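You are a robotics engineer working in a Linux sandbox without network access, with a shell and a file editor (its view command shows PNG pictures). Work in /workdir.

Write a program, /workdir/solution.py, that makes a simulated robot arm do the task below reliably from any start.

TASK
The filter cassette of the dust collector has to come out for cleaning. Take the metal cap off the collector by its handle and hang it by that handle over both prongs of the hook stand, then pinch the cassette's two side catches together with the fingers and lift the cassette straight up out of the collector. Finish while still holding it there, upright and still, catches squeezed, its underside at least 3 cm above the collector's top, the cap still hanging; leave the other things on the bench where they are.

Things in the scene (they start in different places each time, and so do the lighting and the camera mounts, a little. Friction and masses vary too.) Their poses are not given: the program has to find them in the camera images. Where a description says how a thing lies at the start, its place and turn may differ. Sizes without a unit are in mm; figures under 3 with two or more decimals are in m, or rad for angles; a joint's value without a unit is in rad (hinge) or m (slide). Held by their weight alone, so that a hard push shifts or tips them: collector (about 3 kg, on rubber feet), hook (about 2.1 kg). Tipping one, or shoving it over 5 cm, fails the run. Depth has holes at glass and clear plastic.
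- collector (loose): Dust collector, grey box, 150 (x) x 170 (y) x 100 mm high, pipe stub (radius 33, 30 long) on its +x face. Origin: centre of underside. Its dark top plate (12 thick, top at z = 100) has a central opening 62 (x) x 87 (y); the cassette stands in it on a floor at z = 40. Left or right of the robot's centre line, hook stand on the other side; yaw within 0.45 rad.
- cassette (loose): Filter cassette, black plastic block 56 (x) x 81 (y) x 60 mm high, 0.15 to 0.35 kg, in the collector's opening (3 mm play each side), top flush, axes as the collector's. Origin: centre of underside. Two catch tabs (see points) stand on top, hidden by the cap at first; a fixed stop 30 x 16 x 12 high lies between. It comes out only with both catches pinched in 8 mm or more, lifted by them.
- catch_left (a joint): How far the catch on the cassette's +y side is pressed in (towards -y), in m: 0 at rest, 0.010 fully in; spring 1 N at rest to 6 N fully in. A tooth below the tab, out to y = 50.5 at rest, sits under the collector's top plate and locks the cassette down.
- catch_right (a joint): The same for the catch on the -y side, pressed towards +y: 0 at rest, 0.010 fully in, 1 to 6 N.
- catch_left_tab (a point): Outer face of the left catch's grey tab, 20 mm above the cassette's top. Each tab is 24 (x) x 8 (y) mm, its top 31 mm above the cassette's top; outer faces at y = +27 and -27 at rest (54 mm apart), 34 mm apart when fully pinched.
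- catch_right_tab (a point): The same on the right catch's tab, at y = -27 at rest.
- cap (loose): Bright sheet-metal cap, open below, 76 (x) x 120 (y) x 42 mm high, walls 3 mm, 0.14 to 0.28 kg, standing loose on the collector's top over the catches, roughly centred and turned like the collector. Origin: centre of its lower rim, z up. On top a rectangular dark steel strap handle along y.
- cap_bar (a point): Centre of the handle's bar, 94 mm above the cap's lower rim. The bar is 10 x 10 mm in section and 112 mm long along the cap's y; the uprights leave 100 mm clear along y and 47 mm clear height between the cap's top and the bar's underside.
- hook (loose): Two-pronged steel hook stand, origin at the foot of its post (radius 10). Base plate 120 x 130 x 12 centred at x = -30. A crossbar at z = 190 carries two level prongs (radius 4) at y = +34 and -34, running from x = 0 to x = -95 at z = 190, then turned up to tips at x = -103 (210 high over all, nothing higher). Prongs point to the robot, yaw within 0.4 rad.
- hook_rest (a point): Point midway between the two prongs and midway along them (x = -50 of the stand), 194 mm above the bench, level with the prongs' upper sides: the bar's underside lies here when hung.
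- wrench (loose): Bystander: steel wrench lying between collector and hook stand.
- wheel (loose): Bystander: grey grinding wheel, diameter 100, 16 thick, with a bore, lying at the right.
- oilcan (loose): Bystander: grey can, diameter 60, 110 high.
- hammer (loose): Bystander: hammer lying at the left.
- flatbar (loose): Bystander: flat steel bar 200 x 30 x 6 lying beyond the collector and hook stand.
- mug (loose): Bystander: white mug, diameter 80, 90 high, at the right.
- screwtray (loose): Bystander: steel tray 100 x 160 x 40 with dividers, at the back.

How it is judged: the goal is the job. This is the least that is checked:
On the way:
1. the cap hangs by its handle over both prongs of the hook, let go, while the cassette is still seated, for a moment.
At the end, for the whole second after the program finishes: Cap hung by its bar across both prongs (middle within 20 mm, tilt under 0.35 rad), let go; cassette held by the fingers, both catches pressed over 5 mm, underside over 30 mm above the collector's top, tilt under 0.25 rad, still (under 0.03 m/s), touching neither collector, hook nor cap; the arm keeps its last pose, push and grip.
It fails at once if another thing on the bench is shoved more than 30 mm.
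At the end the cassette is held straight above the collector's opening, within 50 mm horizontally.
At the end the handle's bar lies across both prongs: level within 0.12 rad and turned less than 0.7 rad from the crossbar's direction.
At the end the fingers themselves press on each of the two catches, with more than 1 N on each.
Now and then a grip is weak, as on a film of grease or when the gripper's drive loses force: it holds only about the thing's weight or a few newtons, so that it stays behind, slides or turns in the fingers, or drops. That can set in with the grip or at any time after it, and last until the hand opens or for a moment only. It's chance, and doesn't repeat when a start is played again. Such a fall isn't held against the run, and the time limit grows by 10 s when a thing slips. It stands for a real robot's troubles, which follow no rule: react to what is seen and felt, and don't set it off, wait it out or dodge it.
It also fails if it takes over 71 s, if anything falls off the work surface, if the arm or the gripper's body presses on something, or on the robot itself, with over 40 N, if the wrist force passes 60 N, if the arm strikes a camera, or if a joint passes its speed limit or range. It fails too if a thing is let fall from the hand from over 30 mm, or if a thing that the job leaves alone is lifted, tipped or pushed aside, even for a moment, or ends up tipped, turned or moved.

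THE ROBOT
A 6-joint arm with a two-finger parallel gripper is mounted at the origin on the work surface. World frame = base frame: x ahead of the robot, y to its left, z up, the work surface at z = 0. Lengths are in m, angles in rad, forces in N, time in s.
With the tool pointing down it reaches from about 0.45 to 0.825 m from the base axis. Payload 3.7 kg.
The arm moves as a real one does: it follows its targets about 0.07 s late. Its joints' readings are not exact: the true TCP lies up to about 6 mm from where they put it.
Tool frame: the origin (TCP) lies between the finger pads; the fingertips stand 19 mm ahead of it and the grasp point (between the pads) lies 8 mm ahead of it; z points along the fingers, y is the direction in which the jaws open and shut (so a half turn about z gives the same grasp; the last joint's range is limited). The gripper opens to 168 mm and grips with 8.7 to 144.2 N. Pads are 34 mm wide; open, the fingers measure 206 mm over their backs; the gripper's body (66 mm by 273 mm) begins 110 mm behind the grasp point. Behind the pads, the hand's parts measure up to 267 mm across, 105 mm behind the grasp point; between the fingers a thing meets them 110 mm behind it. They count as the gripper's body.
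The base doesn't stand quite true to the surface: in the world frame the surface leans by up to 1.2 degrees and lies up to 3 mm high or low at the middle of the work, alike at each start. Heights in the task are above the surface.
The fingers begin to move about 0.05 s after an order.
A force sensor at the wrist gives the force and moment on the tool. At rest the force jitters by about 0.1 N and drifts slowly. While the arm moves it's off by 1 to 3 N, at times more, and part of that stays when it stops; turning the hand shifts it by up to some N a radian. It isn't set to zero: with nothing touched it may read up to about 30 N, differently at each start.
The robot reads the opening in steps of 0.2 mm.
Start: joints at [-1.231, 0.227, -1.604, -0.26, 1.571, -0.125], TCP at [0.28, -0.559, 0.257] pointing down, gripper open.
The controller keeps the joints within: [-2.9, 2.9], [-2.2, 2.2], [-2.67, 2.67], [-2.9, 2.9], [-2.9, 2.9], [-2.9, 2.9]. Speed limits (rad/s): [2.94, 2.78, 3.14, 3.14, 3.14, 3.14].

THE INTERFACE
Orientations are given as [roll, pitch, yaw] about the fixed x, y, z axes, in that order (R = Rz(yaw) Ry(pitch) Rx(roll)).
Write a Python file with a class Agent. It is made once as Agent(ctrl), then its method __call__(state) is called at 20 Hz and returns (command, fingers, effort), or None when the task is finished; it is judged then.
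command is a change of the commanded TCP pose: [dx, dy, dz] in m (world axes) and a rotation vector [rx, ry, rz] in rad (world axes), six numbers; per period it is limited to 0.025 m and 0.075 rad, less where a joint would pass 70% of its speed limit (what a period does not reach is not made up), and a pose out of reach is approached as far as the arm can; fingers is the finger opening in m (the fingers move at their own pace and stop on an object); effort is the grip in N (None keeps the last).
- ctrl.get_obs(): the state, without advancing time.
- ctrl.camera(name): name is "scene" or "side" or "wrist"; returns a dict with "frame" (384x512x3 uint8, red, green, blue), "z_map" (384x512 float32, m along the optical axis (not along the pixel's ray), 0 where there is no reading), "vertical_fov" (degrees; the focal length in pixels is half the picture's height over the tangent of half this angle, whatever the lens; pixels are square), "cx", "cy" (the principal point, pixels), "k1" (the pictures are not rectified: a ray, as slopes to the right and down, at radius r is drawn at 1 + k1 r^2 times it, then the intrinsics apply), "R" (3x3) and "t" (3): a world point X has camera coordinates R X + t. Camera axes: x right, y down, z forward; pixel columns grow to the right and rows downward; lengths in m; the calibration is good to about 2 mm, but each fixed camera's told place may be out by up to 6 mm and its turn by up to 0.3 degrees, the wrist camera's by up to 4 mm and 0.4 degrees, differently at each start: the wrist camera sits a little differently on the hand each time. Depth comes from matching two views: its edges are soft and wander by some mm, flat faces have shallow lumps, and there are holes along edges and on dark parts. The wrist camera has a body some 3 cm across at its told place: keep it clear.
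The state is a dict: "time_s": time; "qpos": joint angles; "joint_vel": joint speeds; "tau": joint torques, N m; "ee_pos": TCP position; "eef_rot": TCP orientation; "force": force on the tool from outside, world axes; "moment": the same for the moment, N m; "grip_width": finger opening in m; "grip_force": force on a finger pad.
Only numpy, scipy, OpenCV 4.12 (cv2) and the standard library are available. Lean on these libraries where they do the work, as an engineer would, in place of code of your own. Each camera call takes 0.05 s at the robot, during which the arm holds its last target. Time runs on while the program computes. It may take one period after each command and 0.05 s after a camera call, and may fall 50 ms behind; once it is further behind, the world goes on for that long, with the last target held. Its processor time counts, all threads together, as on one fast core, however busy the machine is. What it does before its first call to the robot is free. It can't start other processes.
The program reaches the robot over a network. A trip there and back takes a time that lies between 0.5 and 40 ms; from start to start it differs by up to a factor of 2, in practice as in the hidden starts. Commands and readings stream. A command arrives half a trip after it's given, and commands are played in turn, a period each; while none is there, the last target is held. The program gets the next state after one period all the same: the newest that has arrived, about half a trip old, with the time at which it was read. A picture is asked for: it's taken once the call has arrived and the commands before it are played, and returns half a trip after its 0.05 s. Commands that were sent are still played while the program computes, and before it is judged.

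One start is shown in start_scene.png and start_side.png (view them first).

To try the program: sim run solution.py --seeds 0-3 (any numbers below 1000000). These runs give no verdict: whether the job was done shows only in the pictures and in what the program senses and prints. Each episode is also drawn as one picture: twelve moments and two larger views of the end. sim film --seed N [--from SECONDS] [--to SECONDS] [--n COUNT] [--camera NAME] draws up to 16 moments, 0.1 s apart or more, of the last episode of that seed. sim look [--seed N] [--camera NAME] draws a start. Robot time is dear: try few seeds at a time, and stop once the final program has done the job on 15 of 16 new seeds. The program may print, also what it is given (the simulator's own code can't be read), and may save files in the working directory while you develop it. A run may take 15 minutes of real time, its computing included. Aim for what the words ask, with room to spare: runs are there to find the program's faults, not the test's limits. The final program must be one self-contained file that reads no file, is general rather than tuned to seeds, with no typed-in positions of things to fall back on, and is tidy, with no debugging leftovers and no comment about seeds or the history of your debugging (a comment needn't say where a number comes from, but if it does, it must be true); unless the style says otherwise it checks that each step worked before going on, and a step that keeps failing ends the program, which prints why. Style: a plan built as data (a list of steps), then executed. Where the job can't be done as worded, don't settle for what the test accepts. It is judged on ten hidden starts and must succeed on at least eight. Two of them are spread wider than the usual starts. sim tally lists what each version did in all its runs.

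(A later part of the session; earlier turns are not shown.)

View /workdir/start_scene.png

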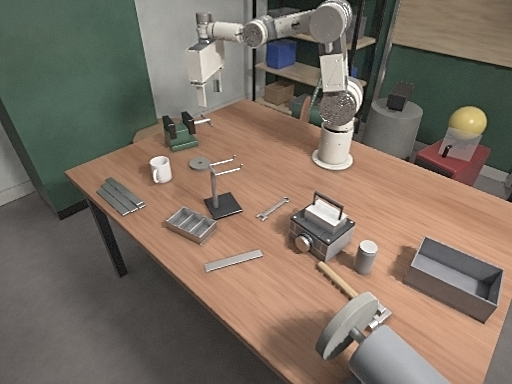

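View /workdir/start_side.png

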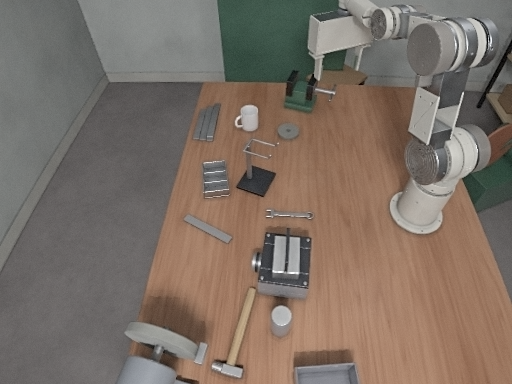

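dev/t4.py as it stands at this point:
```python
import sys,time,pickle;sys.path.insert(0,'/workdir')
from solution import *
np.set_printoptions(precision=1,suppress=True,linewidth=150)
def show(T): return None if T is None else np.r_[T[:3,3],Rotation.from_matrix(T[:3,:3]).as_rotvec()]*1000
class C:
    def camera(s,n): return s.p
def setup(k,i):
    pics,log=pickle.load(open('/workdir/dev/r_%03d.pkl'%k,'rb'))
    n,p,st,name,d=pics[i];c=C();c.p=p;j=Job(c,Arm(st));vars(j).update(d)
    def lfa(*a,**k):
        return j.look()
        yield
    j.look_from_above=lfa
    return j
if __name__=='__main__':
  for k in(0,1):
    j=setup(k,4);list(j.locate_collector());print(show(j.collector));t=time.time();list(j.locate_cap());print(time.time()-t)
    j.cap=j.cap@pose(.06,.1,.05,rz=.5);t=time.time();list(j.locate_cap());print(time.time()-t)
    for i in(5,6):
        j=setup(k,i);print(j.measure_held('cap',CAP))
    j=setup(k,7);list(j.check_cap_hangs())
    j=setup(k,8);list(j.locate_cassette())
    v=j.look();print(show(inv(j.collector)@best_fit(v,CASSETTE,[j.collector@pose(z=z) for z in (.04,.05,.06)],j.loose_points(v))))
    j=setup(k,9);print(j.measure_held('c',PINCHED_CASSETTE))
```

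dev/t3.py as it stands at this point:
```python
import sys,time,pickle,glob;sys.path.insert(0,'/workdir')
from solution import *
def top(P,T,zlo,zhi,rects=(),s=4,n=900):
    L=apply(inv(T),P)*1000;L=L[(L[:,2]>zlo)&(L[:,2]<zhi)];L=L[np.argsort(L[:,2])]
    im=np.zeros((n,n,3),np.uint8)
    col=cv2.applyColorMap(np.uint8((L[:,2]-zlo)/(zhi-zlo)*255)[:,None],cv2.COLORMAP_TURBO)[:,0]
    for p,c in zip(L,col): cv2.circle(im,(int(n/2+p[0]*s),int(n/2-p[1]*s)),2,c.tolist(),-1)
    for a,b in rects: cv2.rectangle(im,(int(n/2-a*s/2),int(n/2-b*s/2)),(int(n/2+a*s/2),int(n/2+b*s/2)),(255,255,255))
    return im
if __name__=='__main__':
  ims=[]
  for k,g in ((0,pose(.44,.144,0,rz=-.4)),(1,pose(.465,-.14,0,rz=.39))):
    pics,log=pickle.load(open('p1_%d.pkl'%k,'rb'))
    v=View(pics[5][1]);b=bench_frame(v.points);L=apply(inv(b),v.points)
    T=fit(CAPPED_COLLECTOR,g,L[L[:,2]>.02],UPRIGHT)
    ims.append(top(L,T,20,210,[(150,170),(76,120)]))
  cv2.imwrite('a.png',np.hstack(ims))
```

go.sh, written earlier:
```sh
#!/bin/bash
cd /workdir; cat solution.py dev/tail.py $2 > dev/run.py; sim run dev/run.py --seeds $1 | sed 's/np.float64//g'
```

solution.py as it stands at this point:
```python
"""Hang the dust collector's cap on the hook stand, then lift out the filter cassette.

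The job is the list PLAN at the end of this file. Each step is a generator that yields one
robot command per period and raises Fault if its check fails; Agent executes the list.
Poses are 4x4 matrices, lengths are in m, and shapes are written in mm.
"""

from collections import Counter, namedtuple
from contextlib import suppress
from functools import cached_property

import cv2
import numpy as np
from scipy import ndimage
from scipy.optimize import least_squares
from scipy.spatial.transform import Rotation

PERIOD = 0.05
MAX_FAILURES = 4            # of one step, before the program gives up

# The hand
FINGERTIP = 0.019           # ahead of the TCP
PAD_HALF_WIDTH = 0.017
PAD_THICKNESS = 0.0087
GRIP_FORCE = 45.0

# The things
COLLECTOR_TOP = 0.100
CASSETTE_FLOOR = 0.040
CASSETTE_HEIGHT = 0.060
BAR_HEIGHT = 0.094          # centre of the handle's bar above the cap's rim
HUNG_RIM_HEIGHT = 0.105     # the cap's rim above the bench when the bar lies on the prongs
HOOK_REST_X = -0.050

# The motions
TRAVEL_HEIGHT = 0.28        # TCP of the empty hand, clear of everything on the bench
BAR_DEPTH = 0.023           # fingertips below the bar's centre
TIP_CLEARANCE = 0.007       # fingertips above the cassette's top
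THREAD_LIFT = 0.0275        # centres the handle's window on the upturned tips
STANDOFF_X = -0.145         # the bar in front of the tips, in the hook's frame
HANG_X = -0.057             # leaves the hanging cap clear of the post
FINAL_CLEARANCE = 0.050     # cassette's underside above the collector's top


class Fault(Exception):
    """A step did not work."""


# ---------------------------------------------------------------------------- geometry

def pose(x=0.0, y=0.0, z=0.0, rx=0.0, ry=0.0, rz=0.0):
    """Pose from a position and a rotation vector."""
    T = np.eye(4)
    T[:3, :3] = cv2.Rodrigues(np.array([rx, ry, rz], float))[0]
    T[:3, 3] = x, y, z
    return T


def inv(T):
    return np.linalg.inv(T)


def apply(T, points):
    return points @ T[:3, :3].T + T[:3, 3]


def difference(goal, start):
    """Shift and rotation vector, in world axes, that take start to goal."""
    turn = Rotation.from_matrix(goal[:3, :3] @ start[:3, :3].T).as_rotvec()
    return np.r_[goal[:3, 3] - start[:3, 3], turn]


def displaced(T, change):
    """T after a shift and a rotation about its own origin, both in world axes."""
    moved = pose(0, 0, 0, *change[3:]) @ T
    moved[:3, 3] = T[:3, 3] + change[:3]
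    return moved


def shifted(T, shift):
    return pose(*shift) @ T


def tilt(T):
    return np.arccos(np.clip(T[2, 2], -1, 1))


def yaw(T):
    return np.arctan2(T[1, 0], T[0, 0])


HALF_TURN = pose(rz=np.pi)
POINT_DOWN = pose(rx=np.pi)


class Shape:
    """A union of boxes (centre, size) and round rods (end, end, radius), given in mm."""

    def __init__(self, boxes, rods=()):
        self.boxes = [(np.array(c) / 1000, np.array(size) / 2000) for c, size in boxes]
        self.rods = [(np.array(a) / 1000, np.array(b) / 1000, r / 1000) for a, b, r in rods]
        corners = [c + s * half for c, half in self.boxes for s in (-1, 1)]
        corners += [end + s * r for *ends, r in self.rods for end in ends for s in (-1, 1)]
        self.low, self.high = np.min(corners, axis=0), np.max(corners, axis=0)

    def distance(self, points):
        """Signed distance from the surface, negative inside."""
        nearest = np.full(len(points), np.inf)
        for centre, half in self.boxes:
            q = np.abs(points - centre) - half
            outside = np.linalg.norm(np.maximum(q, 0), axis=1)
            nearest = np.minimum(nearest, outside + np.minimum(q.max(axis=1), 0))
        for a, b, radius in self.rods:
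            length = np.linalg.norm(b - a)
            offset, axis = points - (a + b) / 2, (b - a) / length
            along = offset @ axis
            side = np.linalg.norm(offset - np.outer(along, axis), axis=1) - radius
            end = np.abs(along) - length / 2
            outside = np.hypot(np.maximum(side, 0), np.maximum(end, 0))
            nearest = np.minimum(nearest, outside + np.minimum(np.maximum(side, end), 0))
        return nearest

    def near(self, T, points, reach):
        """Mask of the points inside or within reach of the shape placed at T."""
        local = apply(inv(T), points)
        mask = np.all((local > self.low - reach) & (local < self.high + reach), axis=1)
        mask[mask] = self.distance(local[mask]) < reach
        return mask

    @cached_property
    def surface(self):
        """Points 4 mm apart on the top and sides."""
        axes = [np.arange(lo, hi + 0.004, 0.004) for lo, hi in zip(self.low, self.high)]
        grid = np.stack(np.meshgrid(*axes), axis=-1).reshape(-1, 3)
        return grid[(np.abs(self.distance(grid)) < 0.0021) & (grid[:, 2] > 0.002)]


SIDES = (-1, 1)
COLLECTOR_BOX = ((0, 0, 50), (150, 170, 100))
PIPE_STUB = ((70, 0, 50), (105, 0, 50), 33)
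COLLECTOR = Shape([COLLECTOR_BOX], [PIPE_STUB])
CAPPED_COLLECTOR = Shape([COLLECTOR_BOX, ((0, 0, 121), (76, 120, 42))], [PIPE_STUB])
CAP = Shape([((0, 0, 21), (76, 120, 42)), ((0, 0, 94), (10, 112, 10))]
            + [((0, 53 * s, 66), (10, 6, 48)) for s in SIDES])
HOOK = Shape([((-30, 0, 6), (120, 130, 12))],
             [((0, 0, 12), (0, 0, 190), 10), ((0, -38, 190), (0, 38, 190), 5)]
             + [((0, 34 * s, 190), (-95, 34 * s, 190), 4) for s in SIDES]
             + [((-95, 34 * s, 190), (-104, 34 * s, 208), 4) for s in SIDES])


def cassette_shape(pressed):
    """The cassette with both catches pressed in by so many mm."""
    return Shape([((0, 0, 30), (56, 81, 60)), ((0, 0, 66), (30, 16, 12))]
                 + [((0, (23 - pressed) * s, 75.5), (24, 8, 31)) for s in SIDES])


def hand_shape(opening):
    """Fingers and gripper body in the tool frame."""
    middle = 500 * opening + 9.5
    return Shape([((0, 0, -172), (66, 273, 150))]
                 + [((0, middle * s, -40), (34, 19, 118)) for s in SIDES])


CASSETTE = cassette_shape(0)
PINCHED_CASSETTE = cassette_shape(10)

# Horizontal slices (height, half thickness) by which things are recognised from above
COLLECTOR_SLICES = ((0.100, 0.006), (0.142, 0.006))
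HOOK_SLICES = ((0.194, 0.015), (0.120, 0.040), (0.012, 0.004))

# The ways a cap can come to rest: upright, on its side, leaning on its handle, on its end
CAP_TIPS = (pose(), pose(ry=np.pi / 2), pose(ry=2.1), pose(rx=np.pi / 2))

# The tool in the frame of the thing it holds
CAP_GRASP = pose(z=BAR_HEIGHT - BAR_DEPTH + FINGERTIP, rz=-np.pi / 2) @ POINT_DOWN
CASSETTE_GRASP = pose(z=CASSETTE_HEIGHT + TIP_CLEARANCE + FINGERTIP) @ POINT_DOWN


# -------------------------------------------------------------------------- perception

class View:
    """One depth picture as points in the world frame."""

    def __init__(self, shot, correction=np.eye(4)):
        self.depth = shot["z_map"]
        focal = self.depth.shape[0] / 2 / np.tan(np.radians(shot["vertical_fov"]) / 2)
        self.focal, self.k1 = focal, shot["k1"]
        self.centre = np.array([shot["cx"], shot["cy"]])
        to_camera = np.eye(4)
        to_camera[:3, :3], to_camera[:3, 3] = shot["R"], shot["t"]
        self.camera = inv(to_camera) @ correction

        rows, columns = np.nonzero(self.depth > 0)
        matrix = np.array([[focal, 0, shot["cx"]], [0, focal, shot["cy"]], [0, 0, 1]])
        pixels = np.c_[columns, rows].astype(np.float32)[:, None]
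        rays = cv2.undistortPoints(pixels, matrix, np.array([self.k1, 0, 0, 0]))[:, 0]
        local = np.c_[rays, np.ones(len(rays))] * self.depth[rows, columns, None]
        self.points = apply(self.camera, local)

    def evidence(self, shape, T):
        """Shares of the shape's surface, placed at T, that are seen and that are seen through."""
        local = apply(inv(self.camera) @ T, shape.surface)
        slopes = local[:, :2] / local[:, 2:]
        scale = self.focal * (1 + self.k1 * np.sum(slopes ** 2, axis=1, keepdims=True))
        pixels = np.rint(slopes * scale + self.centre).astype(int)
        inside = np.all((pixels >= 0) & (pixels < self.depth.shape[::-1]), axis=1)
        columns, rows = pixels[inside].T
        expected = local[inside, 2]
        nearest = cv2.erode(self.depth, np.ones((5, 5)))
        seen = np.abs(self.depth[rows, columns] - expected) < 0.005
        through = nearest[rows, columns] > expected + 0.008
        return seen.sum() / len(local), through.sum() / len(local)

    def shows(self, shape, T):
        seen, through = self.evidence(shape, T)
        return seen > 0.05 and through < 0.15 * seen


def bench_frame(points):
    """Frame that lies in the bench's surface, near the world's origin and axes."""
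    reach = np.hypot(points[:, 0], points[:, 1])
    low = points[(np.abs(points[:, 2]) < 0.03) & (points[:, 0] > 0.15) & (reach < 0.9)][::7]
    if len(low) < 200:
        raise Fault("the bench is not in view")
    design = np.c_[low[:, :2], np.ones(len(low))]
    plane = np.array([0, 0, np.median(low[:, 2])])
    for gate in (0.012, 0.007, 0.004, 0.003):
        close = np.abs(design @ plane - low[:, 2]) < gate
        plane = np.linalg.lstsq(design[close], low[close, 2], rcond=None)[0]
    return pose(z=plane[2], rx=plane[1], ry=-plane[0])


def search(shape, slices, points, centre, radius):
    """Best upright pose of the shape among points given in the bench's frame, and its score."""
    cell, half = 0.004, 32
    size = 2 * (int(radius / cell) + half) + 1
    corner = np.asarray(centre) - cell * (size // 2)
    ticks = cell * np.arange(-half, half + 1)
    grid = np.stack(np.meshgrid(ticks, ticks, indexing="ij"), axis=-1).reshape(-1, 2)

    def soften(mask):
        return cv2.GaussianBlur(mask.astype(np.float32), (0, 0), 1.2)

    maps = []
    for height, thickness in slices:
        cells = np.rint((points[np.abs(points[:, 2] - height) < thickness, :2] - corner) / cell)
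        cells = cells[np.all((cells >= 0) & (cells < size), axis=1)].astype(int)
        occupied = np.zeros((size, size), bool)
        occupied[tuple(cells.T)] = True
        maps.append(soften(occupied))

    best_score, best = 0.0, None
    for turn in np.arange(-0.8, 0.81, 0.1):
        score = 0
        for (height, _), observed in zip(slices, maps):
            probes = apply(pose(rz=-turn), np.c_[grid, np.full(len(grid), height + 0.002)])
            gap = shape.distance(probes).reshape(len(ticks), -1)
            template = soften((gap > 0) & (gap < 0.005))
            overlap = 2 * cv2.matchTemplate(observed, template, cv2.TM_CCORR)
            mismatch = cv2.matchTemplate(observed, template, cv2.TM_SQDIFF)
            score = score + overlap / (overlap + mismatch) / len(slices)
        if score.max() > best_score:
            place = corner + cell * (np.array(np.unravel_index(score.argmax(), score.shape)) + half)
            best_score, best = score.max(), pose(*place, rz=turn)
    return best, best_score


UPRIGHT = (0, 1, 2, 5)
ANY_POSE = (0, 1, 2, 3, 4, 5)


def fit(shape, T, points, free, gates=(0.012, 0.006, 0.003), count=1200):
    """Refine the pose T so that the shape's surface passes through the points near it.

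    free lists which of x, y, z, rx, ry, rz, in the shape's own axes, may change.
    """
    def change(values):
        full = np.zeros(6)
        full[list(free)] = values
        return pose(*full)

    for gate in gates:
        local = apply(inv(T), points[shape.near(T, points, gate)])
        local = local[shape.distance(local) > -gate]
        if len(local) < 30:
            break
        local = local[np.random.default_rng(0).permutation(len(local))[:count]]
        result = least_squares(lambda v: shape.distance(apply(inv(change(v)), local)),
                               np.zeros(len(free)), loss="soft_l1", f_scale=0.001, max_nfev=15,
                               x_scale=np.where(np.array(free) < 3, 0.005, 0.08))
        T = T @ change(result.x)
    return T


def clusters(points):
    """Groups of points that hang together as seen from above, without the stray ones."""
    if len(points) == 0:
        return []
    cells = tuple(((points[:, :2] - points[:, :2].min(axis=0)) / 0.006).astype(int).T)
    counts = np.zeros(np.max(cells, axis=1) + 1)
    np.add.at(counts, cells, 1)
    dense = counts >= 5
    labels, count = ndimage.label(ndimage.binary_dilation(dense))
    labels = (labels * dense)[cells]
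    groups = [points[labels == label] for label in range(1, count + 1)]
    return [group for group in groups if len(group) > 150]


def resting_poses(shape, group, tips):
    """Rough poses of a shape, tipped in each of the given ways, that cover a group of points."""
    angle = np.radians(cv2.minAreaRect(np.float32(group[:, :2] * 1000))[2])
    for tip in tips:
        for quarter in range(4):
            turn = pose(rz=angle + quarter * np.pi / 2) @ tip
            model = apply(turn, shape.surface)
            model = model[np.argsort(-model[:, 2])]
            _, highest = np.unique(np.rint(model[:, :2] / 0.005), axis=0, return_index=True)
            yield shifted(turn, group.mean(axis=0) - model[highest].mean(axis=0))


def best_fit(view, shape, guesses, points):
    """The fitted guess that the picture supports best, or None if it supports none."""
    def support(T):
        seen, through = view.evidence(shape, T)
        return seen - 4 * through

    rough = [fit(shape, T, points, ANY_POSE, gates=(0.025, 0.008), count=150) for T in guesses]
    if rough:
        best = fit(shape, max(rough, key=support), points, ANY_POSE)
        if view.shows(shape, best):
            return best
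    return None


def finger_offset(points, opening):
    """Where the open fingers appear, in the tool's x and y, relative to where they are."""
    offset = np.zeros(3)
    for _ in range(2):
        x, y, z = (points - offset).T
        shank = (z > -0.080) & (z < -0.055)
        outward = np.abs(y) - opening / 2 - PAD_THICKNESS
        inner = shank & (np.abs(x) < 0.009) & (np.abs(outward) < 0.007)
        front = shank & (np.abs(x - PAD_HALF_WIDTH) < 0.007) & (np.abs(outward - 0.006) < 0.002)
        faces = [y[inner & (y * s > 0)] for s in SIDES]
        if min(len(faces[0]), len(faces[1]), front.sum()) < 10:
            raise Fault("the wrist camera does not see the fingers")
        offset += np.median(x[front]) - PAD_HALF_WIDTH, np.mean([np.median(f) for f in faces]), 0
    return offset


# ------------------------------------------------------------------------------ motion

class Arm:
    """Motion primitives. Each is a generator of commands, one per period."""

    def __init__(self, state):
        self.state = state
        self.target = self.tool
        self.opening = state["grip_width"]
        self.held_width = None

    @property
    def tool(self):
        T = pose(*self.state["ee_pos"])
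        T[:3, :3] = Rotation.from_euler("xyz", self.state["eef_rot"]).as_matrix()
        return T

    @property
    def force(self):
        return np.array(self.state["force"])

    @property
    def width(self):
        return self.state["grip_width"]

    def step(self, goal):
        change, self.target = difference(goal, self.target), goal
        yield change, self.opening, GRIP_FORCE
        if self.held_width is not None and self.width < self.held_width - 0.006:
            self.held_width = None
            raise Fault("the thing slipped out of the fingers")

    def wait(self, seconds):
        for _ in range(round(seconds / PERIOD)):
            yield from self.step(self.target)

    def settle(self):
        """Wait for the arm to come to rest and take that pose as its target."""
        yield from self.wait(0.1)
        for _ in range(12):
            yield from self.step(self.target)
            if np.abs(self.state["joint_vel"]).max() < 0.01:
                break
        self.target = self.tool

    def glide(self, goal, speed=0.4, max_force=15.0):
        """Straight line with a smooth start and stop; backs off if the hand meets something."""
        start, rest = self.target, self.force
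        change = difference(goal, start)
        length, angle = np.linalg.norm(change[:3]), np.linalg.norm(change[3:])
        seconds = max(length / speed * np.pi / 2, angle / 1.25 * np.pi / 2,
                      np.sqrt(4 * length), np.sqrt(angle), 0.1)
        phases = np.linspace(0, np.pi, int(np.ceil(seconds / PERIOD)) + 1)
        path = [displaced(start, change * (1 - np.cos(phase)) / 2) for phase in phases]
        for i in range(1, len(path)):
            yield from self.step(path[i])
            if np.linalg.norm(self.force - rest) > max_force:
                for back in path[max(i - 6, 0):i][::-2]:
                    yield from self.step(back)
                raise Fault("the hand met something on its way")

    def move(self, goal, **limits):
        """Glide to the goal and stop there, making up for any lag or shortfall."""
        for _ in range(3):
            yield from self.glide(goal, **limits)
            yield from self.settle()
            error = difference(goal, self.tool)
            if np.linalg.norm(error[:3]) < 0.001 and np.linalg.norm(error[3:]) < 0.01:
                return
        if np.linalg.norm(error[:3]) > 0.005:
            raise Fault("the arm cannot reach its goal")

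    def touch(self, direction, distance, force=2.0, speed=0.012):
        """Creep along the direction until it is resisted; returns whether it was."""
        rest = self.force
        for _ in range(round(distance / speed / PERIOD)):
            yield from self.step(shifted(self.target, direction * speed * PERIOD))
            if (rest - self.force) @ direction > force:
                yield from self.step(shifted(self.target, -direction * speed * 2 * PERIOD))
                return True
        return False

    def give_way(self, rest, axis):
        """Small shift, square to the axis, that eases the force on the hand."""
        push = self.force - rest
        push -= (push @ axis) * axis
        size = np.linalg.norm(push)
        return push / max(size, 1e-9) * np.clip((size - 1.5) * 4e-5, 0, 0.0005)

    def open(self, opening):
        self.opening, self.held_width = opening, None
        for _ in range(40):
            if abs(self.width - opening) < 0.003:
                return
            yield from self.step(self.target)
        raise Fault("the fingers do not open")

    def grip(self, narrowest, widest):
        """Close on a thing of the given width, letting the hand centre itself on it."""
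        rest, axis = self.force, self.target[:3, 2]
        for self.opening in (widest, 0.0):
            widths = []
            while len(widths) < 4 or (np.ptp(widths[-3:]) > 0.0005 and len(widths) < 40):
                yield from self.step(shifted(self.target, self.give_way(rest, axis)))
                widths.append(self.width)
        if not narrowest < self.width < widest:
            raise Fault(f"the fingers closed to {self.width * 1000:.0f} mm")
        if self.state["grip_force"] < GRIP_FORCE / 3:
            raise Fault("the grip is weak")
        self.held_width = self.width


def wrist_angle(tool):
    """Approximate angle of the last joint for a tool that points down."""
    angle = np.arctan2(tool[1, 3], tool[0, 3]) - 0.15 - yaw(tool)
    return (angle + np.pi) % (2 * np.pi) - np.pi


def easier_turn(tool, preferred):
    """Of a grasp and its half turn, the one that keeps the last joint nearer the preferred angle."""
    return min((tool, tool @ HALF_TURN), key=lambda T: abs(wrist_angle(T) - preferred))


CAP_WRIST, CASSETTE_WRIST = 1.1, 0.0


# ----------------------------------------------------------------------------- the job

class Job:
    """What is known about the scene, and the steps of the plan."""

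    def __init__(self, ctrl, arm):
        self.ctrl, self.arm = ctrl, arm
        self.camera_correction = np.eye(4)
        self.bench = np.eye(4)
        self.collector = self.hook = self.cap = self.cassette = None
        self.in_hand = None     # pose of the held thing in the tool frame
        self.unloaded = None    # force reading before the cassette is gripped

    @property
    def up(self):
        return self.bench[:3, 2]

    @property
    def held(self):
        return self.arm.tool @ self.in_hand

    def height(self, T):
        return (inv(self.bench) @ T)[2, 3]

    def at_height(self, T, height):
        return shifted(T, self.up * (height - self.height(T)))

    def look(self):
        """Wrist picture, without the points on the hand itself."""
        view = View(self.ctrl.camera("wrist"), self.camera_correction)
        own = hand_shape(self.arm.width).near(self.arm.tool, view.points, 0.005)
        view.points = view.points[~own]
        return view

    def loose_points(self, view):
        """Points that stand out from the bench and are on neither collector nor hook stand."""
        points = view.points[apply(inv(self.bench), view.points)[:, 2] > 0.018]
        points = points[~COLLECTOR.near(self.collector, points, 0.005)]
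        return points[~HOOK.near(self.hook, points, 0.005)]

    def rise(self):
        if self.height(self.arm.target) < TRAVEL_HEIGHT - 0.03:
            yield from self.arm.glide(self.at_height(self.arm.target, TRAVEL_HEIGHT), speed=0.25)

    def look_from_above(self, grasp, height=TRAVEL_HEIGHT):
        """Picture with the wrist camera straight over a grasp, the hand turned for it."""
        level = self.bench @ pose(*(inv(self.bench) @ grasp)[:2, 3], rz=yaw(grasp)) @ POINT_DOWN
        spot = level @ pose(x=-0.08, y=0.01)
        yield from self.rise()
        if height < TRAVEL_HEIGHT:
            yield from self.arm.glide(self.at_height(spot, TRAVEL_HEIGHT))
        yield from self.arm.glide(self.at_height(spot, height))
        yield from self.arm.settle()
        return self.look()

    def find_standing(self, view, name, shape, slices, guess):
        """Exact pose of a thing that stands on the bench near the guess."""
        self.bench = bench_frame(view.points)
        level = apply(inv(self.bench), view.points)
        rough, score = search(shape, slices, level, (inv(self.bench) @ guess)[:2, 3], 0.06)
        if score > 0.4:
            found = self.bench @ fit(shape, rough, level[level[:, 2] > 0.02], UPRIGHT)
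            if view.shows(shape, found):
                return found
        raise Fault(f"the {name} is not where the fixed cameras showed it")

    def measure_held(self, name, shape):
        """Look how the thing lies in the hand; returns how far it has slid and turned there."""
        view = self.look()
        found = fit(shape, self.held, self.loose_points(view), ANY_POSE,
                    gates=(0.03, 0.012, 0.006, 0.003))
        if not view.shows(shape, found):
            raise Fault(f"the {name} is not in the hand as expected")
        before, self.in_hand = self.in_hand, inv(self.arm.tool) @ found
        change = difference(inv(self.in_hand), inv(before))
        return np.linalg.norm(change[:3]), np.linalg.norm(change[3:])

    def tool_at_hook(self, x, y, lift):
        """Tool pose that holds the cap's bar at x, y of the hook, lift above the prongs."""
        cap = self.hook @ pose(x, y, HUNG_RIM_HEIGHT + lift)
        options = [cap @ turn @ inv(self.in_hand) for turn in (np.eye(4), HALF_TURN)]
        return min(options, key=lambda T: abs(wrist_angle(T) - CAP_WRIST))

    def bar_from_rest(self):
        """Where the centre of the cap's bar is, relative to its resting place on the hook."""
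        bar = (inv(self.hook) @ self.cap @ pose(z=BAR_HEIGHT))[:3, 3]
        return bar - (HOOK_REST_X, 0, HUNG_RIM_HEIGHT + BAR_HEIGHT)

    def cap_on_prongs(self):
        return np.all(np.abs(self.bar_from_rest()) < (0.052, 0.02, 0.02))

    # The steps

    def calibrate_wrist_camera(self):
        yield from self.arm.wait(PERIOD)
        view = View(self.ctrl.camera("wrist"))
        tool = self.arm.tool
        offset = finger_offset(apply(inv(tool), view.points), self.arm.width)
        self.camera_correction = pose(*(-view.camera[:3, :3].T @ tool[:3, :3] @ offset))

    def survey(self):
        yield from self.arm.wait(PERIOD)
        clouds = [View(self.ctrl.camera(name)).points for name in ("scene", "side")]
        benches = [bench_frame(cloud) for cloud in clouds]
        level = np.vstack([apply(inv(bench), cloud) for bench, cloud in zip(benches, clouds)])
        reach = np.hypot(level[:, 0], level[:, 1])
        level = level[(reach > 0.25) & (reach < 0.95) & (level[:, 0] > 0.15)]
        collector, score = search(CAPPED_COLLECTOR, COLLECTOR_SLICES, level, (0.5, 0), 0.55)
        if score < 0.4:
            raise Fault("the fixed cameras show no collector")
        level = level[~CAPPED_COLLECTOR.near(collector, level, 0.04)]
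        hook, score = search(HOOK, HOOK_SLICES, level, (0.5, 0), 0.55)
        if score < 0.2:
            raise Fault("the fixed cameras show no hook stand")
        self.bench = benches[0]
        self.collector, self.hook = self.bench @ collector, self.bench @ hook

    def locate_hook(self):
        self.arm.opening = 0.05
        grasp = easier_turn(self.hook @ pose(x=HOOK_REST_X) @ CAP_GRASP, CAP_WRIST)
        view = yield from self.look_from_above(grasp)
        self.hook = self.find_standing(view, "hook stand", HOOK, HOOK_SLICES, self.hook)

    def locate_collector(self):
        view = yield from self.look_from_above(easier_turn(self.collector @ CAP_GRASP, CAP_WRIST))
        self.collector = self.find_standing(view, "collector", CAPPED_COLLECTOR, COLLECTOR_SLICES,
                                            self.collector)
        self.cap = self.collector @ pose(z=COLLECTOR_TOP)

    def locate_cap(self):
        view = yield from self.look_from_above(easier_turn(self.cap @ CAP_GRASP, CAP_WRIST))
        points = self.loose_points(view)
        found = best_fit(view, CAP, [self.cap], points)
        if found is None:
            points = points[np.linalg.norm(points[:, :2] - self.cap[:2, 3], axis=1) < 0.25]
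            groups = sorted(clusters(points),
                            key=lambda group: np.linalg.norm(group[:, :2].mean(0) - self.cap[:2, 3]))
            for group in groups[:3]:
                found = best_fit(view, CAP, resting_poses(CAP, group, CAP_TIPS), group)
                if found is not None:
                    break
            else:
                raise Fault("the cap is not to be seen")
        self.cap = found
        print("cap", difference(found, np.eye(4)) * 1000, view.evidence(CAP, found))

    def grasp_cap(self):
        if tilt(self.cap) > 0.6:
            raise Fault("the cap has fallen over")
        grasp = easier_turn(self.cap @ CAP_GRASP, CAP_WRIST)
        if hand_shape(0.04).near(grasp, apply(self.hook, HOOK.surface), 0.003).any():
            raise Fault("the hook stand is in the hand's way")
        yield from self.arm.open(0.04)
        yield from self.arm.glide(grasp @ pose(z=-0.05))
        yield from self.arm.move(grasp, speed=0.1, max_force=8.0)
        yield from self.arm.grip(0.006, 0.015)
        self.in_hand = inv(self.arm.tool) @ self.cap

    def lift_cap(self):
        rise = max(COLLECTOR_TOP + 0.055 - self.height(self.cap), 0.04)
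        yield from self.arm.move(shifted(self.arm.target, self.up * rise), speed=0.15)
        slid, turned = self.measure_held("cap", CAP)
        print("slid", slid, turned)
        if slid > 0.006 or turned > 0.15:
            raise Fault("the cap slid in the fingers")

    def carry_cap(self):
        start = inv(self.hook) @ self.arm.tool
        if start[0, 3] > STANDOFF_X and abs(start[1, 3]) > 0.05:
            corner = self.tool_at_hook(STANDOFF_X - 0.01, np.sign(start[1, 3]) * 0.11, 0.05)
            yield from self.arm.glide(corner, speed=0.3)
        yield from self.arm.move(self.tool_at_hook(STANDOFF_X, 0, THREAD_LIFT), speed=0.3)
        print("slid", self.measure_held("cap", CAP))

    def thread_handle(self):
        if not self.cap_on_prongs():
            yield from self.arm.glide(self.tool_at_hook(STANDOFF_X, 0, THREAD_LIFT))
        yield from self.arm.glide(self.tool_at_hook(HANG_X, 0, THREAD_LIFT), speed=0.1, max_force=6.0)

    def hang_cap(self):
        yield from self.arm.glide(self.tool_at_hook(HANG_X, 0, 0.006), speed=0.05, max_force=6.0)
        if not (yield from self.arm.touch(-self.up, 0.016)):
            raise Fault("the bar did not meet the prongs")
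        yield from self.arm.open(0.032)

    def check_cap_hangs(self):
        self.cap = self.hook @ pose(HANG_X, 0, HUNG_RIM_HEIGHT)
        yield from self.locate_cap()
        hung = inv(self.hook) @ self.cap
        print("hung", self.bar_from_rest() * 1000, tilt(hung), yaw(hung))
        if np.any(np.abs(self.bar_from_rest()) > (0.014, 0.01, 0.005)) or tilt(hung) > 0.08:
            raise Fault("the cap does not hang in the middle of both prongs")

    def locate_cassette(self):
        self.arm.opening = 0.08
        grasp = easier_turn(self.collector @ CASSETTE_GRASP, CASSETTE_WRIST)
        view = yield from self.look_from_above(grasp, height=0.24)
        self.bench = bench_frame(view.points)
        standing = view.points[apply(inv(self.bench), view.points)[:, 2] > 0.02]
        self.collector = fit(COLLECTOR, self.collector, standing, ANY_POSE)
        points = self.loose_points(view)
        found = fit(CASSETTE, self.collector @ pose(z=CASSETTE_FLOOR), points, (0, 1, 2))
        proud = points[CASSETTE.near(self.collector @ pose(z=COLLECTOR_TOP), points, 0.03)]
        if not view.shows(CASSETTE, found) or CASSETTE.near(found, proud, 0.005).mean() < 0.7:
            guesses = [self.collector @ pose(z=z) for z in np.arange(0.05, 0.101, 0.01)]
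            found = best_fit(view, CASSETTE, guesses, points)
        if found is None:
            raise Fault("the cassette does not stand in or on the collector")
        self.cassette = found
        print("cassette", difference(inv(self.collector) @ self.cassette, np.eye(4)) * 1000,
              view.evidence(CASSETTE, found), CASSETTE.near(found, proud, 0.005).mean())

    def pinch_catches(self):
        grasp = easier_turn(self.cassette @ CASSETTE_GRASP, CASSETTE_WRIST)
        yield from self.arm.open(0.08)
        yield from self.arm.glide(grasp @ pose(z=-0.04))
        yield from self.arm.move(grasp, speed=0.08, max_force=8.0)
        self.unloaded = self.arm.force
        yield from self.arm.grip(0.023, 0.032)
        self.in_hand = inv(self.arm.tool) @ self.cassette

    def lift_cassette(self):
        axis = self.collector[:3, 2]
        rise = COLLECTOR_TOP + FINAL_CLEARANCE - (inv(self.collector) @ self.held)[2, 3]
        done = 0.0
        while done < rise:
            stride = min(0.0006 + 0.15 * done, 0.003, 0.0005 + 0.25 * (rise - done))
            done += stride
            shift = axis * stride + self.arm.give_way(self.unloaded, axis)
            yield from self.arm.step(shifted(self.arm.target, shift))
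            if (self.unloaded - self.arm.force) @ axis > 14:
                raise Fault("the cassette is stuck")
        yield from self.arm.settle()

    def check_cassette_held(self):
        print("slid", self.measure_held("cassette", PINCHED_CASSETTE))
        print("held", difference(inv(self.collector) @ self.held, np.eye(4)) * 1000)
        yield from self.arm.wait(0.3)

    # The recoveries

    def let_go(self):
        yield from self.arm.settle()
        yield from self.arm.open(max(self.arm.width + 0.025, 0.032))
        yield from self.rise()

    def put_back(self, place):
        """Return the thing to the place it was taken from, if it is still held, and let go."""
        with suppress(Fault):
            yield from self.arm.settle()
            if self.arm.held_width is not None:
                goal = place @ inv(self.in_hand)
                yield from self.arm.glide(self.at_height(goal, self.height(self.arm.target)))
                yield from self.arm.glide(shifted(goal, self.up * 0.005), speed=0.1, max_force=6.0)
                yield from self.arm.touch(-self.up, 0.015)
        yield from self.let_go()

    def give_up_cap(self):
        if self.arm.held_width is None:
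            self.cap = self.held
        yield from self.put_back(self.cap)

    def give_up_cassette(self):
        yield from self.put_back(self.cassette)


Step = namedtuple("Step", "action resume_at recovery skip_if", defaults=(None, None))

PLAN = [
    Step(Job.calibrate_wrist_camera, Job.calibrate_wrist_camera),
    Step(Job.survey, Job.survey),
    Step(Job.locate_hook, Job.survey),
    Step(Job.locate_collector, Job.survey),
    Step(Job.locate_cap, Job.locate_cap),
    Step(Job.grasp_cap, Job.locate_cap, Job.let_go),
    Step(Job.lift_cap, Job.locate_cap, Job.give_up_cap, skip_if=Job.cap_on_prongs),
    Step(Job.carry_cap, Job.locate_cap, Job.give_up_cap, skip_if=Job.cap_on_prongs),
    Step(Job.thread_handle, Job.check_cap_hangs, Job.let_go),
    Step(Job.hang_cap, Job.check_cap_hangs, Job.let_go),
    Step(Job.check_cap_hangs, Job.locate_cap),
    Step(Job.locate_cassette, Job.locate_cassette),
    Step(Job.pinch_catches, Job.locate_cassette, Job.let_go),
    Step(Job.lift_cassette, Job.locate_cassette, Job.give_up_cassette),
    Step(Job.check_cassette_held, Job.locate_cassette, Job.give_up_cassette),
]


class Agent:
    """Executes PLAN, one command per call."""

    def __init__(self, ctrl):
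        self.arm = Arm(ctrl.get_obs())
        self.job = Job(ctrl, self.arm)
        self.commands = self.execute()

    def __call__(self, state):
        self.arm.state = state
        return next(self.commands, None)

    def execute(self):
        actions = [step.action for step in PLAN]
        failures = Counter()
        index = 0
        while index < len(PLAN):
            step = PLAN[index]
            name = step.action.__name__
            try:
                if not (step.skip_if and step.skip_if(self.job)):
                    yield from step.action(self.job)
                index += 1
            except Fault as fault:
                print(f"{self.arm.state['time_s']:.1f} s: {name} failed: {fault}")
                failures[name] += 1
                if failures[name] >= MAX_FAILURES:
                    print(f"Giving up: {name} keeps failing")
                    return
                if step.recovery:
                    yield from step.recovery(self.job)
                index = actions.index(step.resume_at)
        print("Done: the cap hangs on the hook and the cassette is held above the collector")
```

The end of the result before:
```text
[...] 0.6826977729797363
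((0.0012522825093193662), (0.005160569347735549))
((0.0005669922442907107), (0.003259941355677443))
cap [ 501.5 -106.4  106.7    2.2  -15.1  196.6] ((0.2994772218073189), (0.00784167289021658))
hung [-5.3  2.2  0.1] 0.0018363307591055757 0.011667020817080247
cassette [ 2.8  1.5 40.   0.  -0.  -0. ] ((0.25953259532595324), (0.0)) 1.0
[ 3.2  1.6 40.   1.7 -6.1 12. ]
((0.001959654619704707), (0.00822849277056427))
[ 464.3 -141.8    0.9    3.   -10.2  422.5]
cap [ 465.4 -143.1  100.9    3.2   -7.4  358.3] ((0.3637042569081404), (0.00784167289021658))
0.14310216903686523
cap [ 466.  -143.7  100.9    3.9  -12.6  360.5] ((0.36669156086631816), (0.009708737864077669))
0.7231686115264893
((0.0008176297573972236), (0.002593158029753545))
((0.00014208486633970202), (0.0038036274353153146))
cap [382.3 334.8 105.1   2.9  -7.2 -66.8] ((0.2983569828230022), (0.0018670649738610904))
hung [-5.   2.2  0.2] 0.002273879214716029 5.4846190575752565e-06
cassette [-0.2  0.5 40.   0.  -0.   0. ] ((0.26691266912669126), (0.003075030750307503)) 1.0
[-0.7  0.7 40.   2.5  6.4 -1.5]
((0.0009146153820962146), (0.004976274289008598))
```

```bash
cd /workdir; python3 - <<'E'
s=open('solution.py').read()
def rep(a,b,n=1):
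    global s
    assert s.count(a)>=1,a
    s=s.replace(a,b)
rep('''def clusters(points):''','''def fit_collector(T, points):
    """Refine the collector's pose by the plane of its top plate and then by the plate's outline."""
    T = fit(COLLECTOR, T, points[apply(inv(T), points)[:, 2] > 0.09], (2, 3, 4))
    local = apply(inv(T), points)
    top = local[np.all(np.abs(local - (0, 0, COLLECTOR_TOP)) < (0.11, 0.11, 0.004), axis=1)]
    if len(top) < 1000:
        raise Fault("the collector's top plate is not in view")
    mask = np.zeros((221, 221), np.uint8)
    columns, rows = np.rint(top[:, :2] * 1000 + 110).astype(int).T
    mask[rows, columns] = 1
    for operation in (cv2.MORPH_CLOSE, cv2.MORPH_OPEN):
        mask = cv2.morphologyEx(mask, operation, np.ones((5, 5)))
    contours, _ = cv2.findContours(mask, cv2.RETR_EXTERNAL, cv2.CHAIN_APPROX_NONE)
    outline = (max(contours, key=cv2.contourArea)[:, 0] - 110) / 1000
    return T @ fit(PLATE_OUTLINE, np.eye(4), np.pad(outline, ((0, 0), (0, 1))), (0, 1, 5))


def clusters(points):''')
rep('''CAP = Shape(''','''PLATE_OUTLINE = Shape([((0, 0, 0), (146, 166, 100))])   # depth rounds some 2 mm off each edge
CAP = Shape(''')
rep('''        standing = view.points[apply(inv(self.bench), view.points)[:, 2] > 0.02]
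        self.collector = fit(COLLECTOR, self.collector, standing, ANY_POSE)
''','''        self.collector = fit_collector(self.collector, view.points)
''')
rep('''        self.collector = self.find_standing(view, "collector", CAPPED_COLLECTOR, COLLECTOR_SLICES,
                                            self.collector)
''','''        rough = self.find_standing(view, "collector", CAPPED_COLLECTOR, COLLECTOR_SLICES,
                                   self.collector)
        self.collector = fit_collector(rough, view.points)
''')
rep('''        self.cassette = found
''','''        self.cassette = found
        print("collector", difference(self.collector, np.eye(4)) * 1000)
''')
open('solution.py','w').write(s)
E
cd dev; OMP_NUM_THREADS=1 python3 t4.py | sed 's/np.float64//g' | grep -E '^(\[|coll|cass)'
```

```text
[ 441.5  141.6    1.8    4.1  -12.8 -428. ]
collector [ 439.3  144.     1.4    8.9   -6.6 -436. ]
cassette [ 0.5  0.9 40.   0.  -0.  -0. ] ((0.26199261992619927), (0.0)) 1.0
[ 0.8  1.  40.   1.7 -4.4 15.9]
[ 463.9 -141.1    0.9    1.2   -9.9  410.6]
collector [ 462.2 -140.9    1.1    1.8   -6.1  406.5]
cassette [-2.1  0.4 40.  -0.  -0.   0. ] ((0.26814268142681424), (0.0018450184501845018)) 1.0
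[-2.6  0.6 40.   1.9  6.4  6.8]
```

```bash
cd /workdir/dev; cat > t5.py <<'E'
from t4 import *
from t3 import top
ims=[]
for k in(0,1):
    j=setup(k,8);list(j.locate_cassette());v=j.look()
    ims.append(top(v.points,j.collector,70,135,[(150,170),(62,87),(24,54),(30,16)],s=5,n=1000))
cv2.imwrite('a.png',np.hstack(ims))
E
python3 t5.py >/dev/null; ./go.sh 2-5
```

View /workdir/dev/a.png

```text
seed 2: ran (27.05 s, 1.27 s of it while the program computed)
  peaks (forces smoothed over 0.04 s; joint_speed as a share of its limit): {'wrist_N': 11.4, 'joint_speed': 0.42}
  printed:
    cap [ 598.4  153.7  101.2    4.    -5.2 -309.5] ((0.3655713218820015), (0.0026138909634055266))
    slid 0.0006462433977582791 0.013859035678617754
      in hand [ -0.3   0.2   0.5   1.5  -0.5 -14.1] w 9.6
    slid ((0.000500471600447139), (0.012304058519247449))
      in hand [-1.2  0.   0.6 -0.2  4.5 -3. ] w 9.6
    cap [ 522.6 -102.3  105.     3.7   -5.3 -356.4] ((0.2912621359223301), (0.0048543689320388345))
    hung [-6.6  1.3  0.1] 0.0009257934692054711 -0.0036986018005951784
    collector [ 599.   154.2    0.9   -0.4   -5.2 -368. ]
    cassette [-0.6  0.4 40.   0.   0.   0. ] ((0.25953259532595324), (0.0012300123001230013)) 1.0
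    slid ((0.0016792274992281841), (0.004282215708681454))
    held [  0.1  -0.7 149.9   0.7   1.1  -4. ]
    Done: the cap hangs on the hook and the cassette is held above the collector
    /workdir/dev/r_002.pkl | calibrate_wrist_camera 0.0, survey 0.0, locate_hook 0.2, locate_collector 3.3, locate_cap 5.1, grasp_cap 5.8, lift_cap 8.9, carry_cap 9.8, thread_handle 12.3, hang_cap 14.0, check_cap_hangs 15.7, locate_cassette 17.2, pinch_catches 20.1, lift_cassette 22.8, check_cassette_held 25.2
seed 3: ran (28.19 s, 1.32 s of it while the program computed)
  peaks (forces smoothed over 0.04 s; joint_speed as a share of its limit): {'wrist_N': 13.58, 'joint_speed': 0.58}
  printed:
    cap [ 474.7 -120.3  102.9    4.    -9.5   47.8] ((0.37341299477221807), (0.002987303958177745))
    slid 0.0003032868990986651 0.00774935864986623
      in hand [ 0.1  1.  -0.7  1.6 -3.7 -4.8] w 9.6
    slid ((0.0002696448413518297), (0.0060031400211323725))
      in hand [  0.1   1.   -0.5   1.1  -0.7 -10. ] w 9.6
    cap [ 468.3  170.7  107.6    2.1   -9.6 -252.7] ((0.2961165048543689), (0.0018670649738610904))
    hung [-5.5  1.3  0.2] 0.003072384098707669 0.01495065295634274
    collector [ 473.3 -123.4    3.     4.    -4.4   78.4]
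    cassette [-1.9 -0.6 39.8 -0.   0.   0. ] ((0.26752767527675275), (0.0)) 1.0
    slid ((0.0013992818739887404), (0.00616687307127106))
    held [ -1.1  -0.8 149.5   0.6  -1.9  -4.7]
    Done: the cap hangs on the hook and the cassette is held above the collector
    /workdir/dev/r_003.pkl | calibrate_wrist_camera 0.0, survey 0.0, locate_hook 0.2, locate_collector 4.1, locate_cap 5.9, grasp_cap 6.5, lift_cap 9.4, carry_cap 10.2, thread_handle 13.4, hang_cap 15.0, check_cap_hangs 16.6, locate_cassette 18.1, pinch_catches 21.3, lift_cassette 24.0, check_cassette_held 26.4
seed 4: ran (28.02 s, 1.3 s of it while the program computed)
  peaks (forces smoothed over 0.04 s; joint_speed as a share of its limit): {'wrist_N': 10.31, 'joint_speed': 0.43}
  printed:
    cap [ 581.   285.5   98.5    5.3   -9.  -307.5] ((0.3670649738610904), (0.008588498879761016))
    slid 0.0007258175581600049 0.0010752083672417431
      in hand [-0.4  0.3  0.3  2.  -1.   0.2] w 8.6
    slid ((0.00047198504571531615), (0.002864816052196608))
      in hand [-0.2  0.4  0.8  2.9 -3.1  1.9] w 8.6
    cap [ 468.7 -240.8  101.8    6.4  -12.4 -247.4] ((0.2890216579536968), (0.0018670649738610904))
    hung [-7.9 -1.1  0.2] 0.0015650372891578323 0.010144756391505205
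    collector [ 575.8  279.9   -1.9    4.6   -5.5 -372.2]
    cassette [-0.5  1.3 40.   0.   0.   0. ] ((0.2613776137761378), (0.0012300123001230013)) 1.0
    slid ((0.0013436051885309806), (0.0015791821086864205))
    held [ -0.1   1.2 150.1  -1.5   1.8   1. ]
    Done: the cap hangs on the hook and the cassette is held above the collector
    /workdir/dev/r_004.pkl | calibrate_wrist_camera 0.0, survey 0.0, locate_hook 0.2, locate_collector 2.8, locate_cap 5.5, grasp_cap 6.1, lift_cap 9.3, carry_cap 10.2, thread_handle 13.7, hang_cap 15.3, check_cap_hangs 16.9, locate_cassette 18.4, pinch_catches 21.1, lift_cassette 23.8, check_cassette_held 26.2
seed 5: ran (29.89 s, 1.34 s of it while the program computed)
  peaks (forces smoothed over 0.04 s; joint_speed as a share of its limit): {'wrist_N': 13.18, 'joint_speed': 0.59}
  printed:
    cap [ 493.3 -103.9  100.1    2.4   -8.3 -214.8] ((0.37117251680358476), (0.009335324869305451))
    slid 0.000954322989497208 0.003488086298738003
      in hand [-0.5 -0.   0.8  2.1 -0.5  2.8] w 9.1
    slid ((0.00037813003646534665), (0.003458155555487402))
      in hand [-0.7 -0.1  0.9  0.5 -1.9  5.5] w 9.1
    cap [ 610.1  264.3  106.1    4.1   -8.6 -358.8] ((0.28790141896938015), (0.012322628827483197))
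    hung [-6.1  2.1  0.2] 0.0013065709866314646 0.005519310886306367
    collector [ 489.5 -109.8    0.1    2.6   -7.2 -193.7]
    cassette [ 1.6  0.3 39.9 -0.  -0.  -0. ] ((0.23800738007380073), (0.0018450184501845018)) 1.0
    slid ((0.0008340411201211488), (0.0036200351907218855))
    held [  1.7  -0.  149.4  -1.3  -0.2   2.3]
    Done: the cap hangs on the hook and the cassette is held above the collector
    /workdir/dev/r_005.pkl | calibrate_wrist_camera 0.0, survey 0.0, locate_hook 0.2, locate_collector 4.6, locate_cap 6.8, grasp_cap 7.4, lift_cap 10.7, carry_cap 11.5, thread_handle 15.0, hang_cap 16.7, check_cap_hangs 18.3, locate_cassette 19.9, pinch_catches 23.0, lift_cassette 25.7, check_cassette_held 28.1
seed 2 drawn, picture: /workdir/pics/film_10_2.png
seed 3 drawn, picture: /workdir/pics/film_10_3.png
seed 4 drawn, picture: /workdir/pics/film_10_4.png
seed 5 drawn, picture: /workdir/pics/film_10_5.png
4 run
```

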